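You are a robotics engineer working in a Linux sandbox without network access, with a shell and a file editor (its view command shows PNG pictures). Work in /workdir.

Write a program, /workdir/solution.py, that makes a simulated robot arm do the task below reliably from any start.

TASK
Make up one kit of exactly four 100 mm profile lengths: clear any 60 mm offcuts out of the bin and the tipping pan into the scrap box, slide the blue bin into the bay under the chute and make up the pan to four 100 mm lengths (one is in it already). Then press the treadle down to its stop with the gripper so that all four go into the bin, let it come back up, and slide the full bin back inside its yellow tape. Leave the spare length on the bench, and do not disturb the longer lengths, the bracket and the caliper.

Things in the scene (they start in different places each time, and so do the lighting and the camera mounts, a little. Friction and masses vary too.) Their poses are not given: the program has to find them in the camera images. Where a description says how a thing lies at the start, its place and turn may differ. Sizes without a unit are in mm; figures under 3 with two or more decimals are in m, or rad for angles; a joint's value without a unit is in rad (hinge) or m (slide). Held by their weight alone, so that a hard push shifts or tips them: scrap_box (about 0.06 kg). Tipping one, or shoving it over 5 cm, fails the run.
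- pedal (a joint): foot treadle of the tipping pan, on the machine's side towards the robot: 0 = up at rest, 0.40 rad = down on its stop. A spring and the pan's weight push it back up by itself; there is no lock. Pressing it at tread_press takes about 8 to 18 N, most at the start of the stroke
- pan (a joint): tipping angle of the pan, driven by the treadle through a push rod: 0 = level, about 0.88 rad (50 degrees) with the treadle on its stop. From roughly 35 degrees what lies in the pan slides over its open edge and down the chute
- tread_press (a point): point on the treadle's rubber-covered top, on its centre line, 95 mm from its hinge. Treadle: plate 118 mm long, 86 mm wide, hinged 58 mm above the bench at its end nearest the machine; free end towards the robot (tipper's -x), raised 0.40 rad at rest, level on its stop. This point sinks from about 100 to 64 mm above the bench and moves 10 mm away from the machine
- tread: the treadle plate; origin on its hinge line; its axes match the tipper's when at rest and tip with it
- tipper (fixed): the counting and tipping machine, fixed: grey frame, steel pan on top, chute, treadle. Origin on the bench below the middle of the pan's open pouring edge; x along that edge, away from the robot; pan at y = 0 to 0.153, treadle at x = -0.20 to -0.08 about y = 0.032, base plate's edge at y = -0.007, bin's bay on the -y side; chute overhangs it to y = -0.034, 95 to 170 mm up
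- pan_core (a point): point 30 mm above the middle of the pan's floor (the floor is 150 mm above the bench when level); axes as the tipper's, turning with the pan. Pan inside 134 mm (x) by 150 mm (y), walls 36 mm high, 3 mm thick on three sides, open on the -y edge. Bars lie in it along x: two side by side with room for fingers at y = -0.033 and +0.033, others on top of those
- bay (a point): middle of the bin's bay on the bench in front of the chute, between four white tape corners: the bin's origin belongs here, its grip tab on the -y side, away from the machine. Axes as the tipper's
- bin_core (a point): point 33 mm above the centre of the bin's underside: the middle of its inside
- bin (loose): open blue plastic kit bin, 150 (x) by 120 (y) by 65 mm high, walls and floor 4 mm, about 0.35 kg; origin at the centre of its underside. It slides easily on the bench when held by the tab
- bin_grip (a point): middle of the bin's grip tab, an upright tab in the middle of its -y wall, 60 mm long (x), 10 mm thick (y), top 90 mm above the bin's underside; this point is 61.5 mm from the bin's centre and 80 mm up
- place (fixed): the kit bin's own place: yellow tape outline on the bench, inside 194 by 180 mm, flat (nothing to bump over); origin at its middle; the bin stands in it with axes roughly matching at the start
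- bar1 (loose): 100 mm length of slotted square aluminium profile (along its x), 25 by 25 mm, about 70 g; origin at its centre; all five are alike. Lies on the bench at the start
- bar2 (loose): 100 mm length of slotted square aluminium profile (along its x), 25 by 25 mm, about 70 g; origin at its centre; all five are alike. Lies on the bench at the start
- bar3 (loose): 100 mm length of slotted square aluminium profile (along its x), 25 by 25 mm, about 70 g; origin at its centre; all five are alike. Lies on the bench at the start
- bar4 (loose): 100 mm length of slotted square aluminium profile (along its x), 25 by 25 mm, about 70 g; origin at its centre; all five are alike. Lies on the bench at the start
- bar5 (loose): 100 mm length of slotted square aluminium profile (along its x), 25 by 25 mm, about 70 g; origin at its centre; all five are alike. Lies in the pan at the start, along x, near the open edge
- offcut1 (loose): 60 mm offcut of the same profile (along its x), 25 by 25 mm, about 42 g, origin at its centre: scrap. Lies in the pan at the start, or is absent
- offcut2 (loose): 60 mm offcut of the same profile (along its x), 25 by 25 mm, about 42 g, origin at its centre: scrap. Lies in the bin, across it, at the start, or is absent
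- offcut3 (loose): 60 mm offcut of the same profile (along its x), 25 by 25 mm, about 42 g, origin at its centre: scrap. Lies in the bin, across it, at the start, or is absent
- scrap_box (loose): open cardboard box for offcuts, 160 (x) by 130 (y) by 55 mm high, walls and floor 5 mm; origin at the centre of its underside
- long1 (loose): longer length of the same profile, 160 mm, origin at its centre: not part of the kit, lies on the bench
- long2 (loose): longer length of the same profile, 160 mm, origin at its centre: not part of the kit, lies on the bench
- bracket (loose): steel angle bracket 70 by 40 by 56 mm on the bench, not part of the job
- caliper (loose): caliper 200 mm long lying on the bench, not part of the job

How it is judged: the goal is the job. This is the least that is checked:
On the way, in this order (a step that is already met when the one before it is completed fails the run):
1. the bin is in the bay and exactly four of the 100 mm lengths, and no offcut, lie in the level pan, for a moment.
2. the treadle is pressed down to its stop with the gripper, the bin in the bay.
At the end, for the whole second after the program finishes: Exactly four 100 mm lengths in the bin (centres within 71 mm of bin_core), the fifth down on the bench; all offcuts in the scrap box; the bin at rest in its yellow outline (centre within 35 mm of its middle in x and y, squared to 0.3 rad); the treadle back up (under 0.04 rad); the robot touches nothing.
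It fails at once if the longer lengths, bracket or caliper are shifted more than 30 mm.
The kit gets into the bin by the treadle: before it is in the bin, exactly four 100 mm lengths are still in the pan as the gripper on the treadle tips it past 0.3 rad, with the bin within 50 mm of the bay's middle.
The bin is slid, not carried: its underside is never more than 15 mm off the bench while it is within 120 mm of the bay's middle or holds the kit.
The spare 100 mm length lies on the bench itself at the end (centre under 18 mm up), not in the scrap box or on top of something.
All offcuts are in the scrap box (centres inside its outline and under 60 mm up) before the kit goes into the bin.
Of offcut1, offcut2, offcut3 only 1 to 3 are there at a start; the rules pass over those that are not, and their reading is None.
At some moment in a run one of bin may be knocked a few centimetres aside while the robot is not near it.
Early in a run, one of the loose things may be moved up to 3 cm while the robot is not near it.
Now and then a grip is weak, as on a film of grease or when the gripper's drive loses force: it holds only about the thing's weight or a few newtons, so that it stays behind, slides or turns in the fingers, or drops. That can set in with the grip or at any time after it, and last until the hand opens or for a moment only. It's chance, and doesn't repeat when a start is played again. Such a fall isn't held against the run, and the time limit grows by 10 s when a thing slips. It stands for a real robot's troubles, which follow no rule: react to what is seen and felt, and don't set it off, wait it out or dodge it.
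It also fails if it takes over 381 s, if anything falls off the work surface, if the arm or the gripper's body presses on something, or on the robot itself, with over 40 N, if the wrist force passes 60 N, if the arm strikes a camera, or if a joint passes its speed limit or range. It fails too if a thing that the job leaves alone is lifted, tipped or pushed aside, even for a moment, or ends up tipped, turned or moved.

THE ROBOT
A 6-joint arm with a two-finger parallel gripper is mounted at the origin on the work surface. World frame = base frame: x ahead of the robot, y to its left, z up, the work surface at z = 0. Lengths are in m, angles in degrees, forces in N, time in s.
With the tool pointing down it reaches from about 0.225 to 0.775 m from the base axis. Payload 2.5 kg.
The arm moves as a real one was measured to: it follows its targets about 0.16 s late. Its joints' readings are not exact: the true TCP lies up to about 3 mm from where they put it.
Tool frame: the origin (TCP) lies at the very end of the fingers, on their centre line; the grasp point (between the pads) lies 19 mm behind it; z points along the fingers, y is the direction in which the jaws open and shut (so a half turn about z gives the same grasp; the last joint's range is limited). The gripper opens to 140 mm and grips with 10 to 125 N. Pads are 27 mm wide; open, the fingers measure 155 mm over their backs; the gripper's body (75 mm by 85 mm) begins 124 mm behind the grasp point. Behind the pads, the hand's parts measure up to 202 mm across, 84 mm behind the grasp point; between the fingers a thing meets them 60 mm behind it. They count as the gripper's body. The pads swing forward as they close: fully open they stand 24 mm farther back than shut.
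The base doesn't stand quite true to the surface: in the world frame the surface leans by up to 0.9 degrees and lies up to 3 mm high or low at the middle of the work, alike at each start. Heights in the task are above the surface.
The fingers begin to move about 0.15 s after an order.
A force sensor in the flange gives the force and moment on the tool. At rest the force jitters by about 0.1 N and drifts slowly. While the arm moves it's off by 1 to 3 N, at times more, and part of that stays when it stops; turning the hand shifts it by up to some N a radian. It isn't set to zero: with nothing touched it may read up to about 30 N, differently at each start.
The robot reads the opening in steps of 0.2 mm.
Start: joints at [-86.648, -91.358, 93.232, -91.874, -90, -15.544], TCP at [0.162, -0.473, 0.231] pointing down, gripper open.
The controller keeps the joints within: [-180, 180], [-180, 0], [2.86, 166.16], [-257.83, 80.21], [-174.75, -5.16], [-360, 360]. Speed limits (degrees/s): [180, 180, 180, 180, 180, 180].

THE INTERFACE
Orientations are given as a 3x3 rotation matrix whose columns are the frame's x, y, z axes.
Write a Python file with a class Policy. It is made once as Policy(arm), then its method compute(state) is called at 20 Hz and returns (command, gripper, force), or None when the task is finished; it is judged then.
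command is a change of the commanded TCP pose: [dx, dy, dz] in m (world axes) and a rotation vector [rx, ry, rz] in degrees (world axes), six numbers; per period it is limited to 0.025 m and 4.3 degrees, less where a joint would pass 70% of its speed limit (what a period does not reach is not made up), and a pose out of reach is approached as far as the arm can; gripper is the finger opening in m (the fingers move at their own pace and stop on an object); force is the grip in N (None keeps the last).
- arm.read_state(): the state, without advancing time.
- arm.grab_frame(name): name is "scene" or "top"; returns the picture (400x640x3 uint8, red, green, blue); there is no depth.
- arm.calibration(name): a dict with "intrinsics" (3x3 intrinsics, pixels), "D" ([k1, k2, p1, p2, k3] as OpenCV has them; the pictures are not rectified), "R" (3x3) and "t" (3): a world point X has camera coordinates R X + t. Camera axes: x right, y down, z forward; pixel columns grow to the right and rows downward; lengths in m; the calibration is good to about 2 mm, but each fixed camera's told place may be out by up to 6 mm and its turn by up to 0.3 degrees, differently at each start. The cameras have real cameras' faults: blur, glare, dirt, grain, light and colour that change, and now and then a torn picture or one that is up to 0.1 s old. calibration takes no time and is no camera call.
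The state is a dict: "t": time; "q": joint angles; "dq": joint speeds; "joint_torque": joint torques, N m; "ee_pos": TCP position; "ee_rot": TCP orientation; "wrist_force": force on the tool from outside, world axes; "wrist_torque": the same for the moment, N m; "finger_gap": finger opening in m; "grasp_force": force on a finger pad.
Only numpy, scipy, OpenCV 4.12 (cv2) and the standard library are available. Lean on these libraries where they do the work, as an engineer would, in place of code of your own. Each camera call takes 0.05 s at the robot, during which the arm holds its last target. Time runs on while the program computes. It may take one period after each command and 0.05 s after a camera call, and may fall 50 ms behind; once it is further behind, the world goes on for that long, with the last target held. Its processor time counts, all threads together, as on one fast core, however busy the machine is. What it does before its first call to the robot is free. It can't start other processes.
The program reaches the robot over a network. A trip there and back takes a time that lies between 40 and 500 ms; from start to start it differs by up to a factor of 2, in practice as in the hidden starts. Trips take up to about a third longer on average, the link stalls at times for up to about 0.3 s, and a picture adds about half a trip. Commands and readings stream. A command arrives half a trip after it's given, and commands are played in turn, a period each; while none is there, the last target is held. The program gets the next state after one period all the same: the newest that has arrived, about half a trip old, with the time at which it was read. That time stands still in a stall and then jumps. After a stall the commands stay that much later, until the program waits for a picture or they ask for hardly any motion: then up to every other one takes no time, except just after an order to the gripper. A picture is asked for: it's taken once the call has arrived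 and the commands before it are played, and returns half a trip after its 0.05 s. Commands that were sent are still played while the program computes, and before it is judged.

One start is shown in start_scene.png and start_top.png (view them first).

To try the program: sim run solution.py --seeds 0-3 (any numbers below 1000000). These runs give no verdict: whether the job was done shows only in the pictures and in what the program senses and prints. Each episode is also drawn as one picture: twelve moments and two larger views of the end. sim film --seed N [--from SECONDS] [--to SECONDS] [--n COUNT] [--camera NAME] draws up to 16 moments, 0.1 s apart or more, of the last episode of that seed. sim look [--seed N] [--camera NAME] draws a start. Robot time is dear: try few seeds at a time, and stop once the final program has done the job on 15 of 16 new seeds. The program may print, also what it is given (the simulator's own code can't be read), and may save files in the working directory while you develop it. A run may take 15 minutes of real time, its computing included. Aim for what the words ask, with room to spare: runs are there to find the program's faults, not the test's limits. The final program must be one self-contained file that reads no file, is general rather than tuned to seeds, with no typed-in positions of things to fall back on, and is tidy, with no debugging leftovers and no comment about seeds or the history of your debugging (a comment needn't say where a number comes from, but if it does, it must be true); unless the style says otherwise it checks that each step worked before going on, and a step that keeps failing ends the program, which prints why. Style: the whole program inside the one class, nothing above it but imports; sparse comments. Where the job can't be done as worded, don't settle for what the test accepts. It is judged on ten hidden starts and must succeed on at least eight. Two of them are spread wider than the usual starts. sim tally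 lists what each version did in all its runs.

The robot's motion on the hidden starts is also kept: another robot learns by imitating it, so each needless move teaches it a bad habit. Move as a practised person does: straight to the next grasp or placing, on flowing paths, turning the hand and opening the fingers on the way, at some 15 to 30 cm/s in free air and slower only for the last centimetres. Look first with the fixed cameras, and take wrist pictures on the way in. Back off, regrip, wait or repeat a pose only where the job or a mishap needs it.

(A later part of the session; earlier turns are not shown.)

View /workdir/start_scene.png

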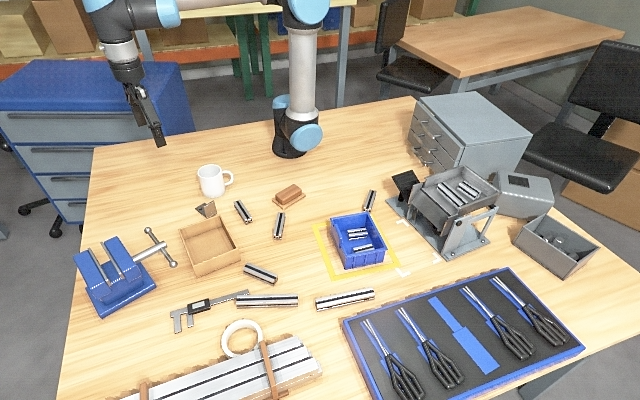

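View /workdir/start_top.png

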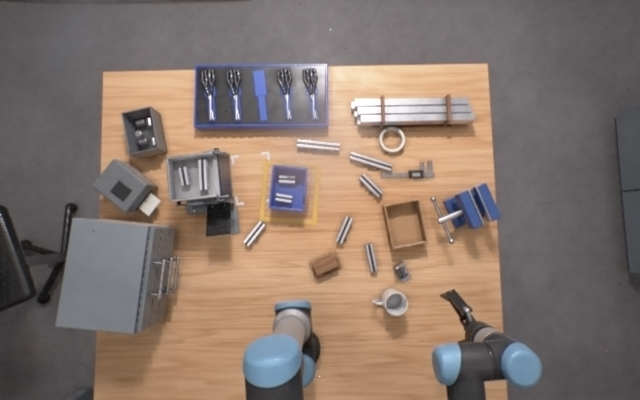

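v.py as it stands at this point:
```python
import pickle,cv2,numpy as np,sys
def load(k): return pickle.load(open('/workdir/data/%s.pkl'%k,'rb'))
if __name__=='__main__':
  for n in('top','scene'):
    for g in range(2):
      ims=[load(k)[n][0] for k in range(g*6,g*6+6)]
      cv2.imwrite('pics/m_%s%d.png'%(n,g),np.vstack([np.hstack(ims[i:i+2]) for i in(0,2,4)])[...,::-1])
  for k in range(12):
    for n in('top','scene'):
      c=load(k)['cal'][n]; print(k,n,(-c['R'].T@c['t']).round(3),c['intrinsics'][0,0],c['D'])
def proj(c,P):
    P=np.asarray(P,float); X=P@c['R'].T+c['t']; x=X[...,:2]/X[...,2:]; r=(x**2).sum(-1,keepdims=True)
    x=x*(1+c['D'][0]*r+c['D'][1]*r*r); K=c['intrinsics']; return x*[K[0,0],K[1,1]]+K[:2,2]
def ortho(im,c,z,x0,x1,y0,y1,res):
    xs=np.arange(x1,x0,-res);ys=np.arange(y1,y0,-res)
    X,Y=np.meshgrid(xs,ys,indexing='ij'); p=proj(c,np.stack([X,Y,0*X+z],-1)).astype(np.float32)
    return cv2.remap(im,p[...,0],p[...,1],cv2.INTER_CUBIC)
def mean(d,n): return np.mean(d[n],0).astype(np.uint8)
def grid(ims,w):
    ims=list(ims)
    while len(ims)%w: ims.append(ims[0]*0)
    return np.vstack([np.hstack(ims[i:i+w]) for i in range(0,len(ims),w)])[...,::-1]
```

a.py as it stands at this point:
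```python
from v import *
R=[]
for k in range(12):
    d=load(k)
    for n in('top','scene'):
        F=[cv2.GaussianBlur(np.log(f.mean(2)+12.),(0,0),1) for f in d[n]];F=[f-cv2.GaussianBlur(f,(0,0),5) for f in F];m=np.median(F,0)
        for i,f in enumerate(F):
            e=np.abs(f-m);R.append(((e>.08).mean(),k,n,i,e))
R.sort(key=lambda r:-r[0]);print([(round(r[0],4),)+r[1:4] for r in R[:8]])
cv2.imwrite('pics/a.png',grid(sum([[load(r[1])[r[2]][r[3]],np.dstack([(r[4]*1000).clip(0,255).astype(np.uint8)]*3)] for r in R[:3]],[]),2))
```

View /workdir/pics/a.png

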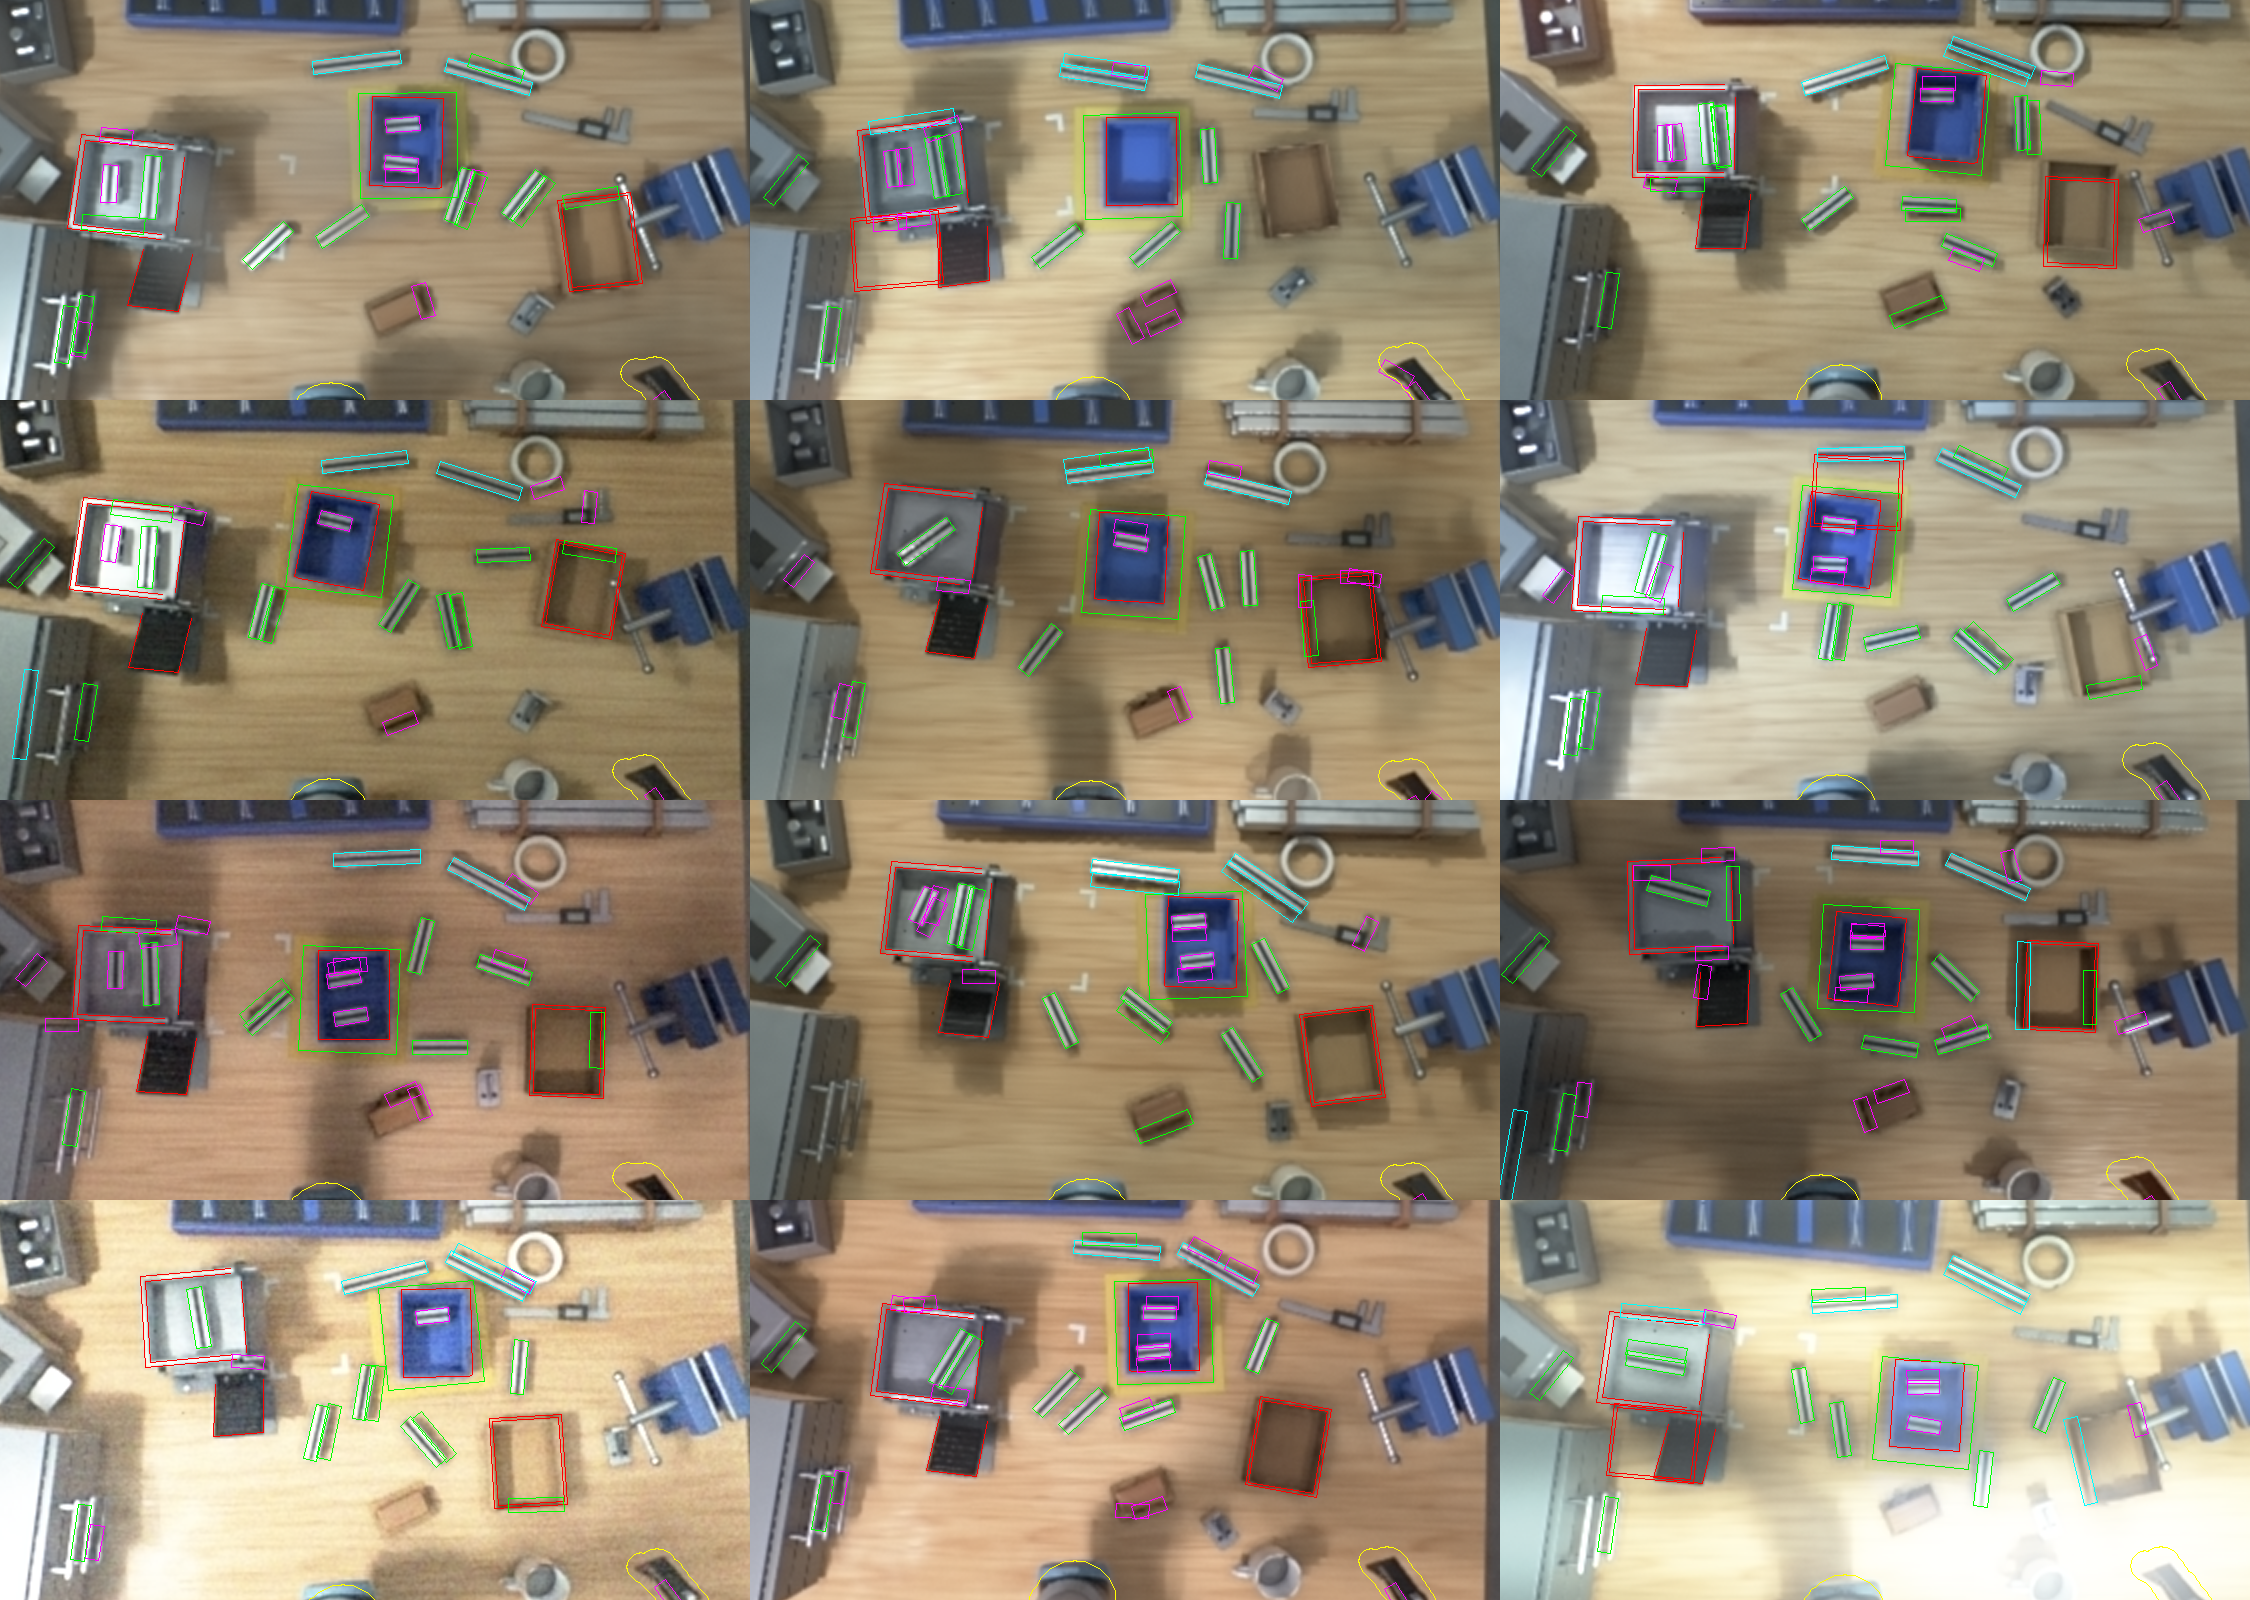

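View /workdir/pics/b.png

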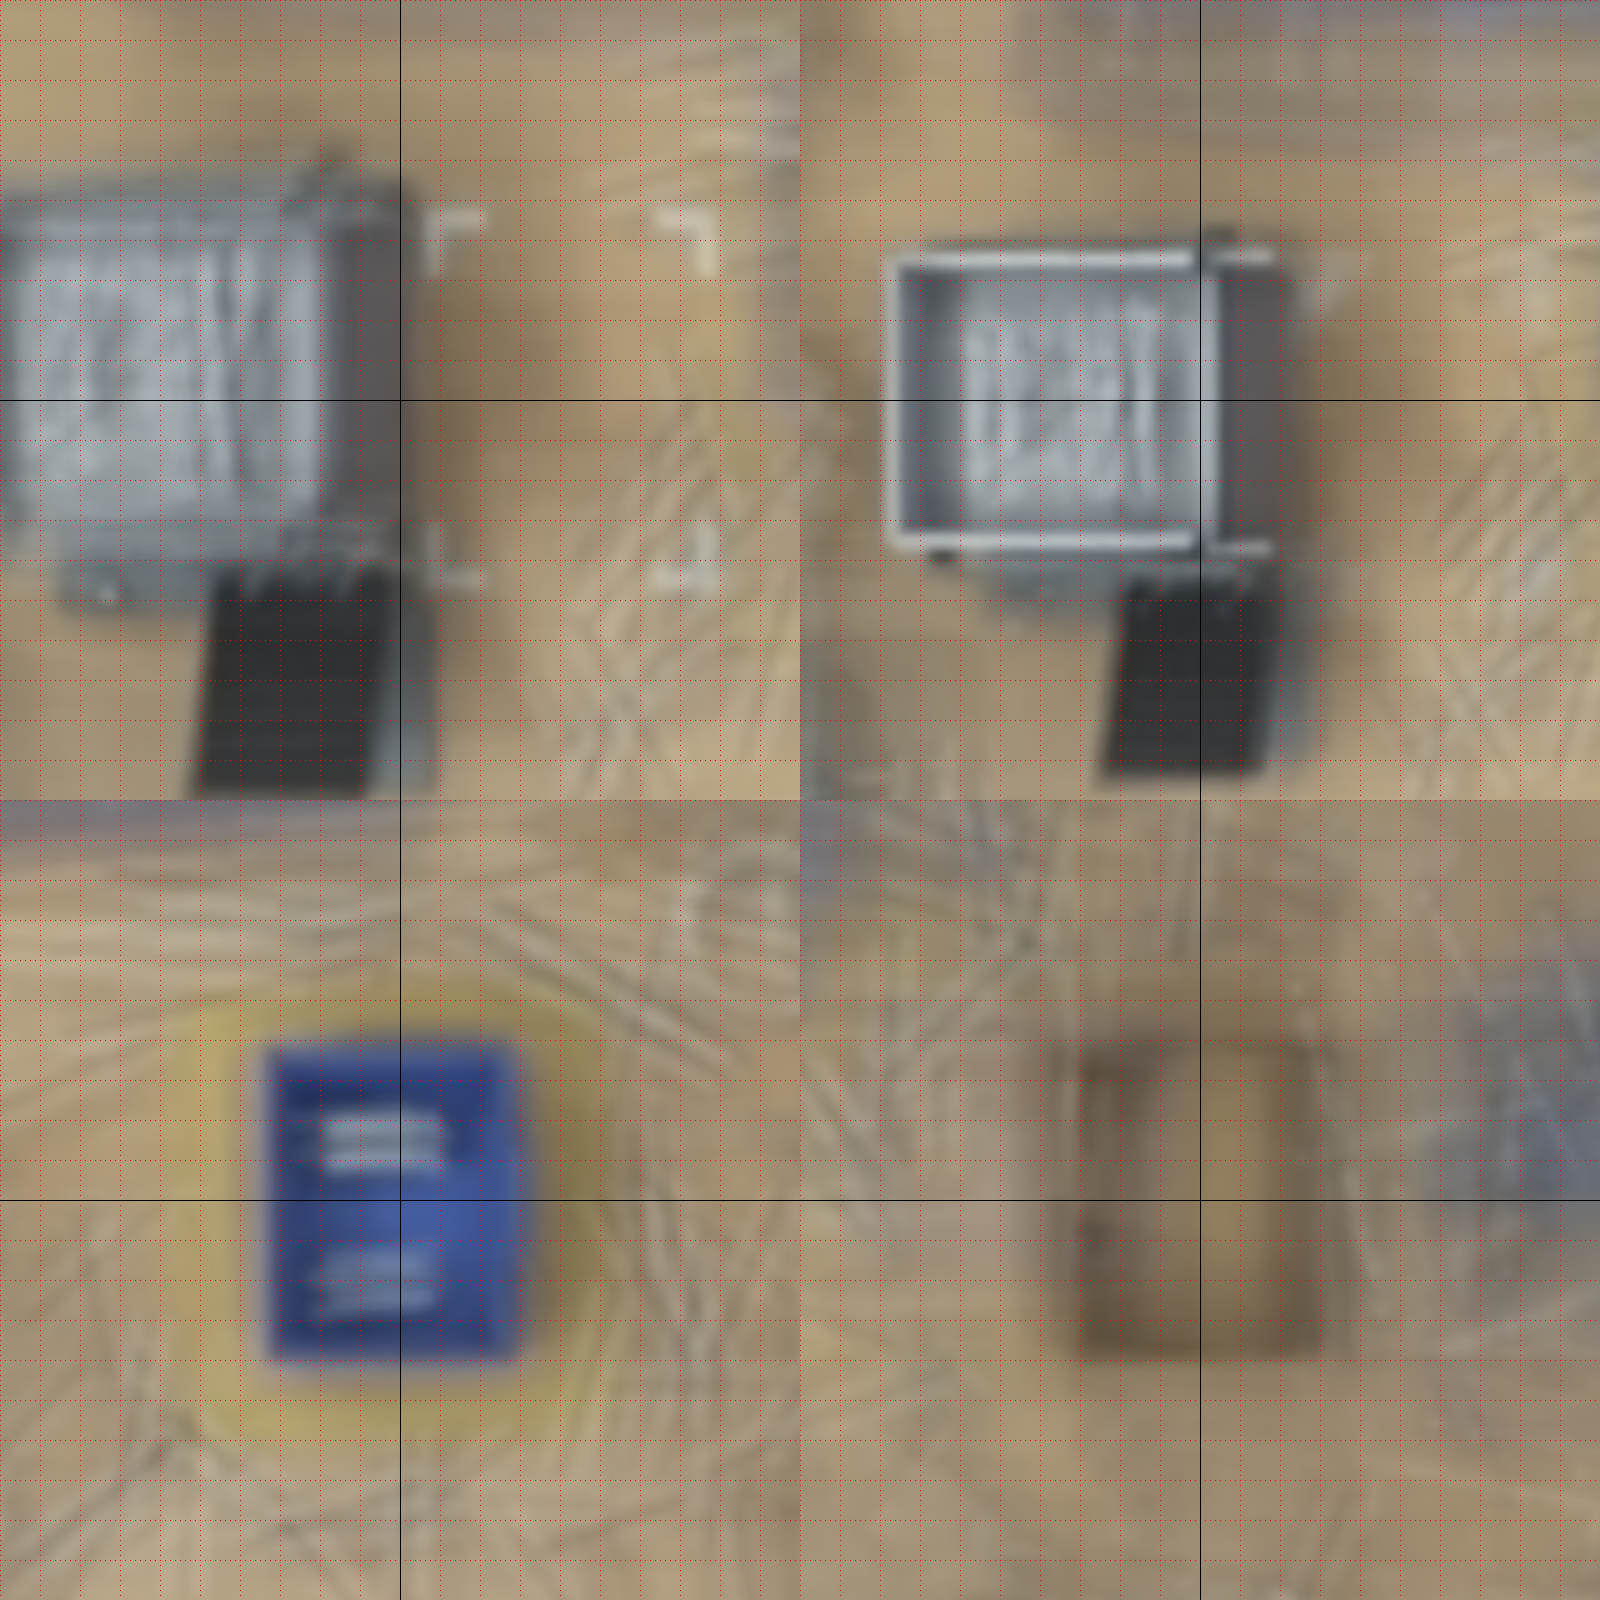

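```bash
cd /workdir; cat > a.py <<'E'
from v import *
ims=[]
for k in(0,5):
  d=load(k)
  for z in(.05,.08,.11):
    a,b=[ortho(mean(d,n),d['cal'][n],z,.25,.65,-.7,-.3,.001) for n in('top','scene')]
    o=(a*.5+b*.5).astype(np.uint8); o[::50,::4]=(255,0,0);o[::4,::50]=(255,0,0); ims.append(o)
cv2.imwrite('pics/a.png',grid(ims,3))
E
python3 a.py
```

View /workdir/pics/a.png

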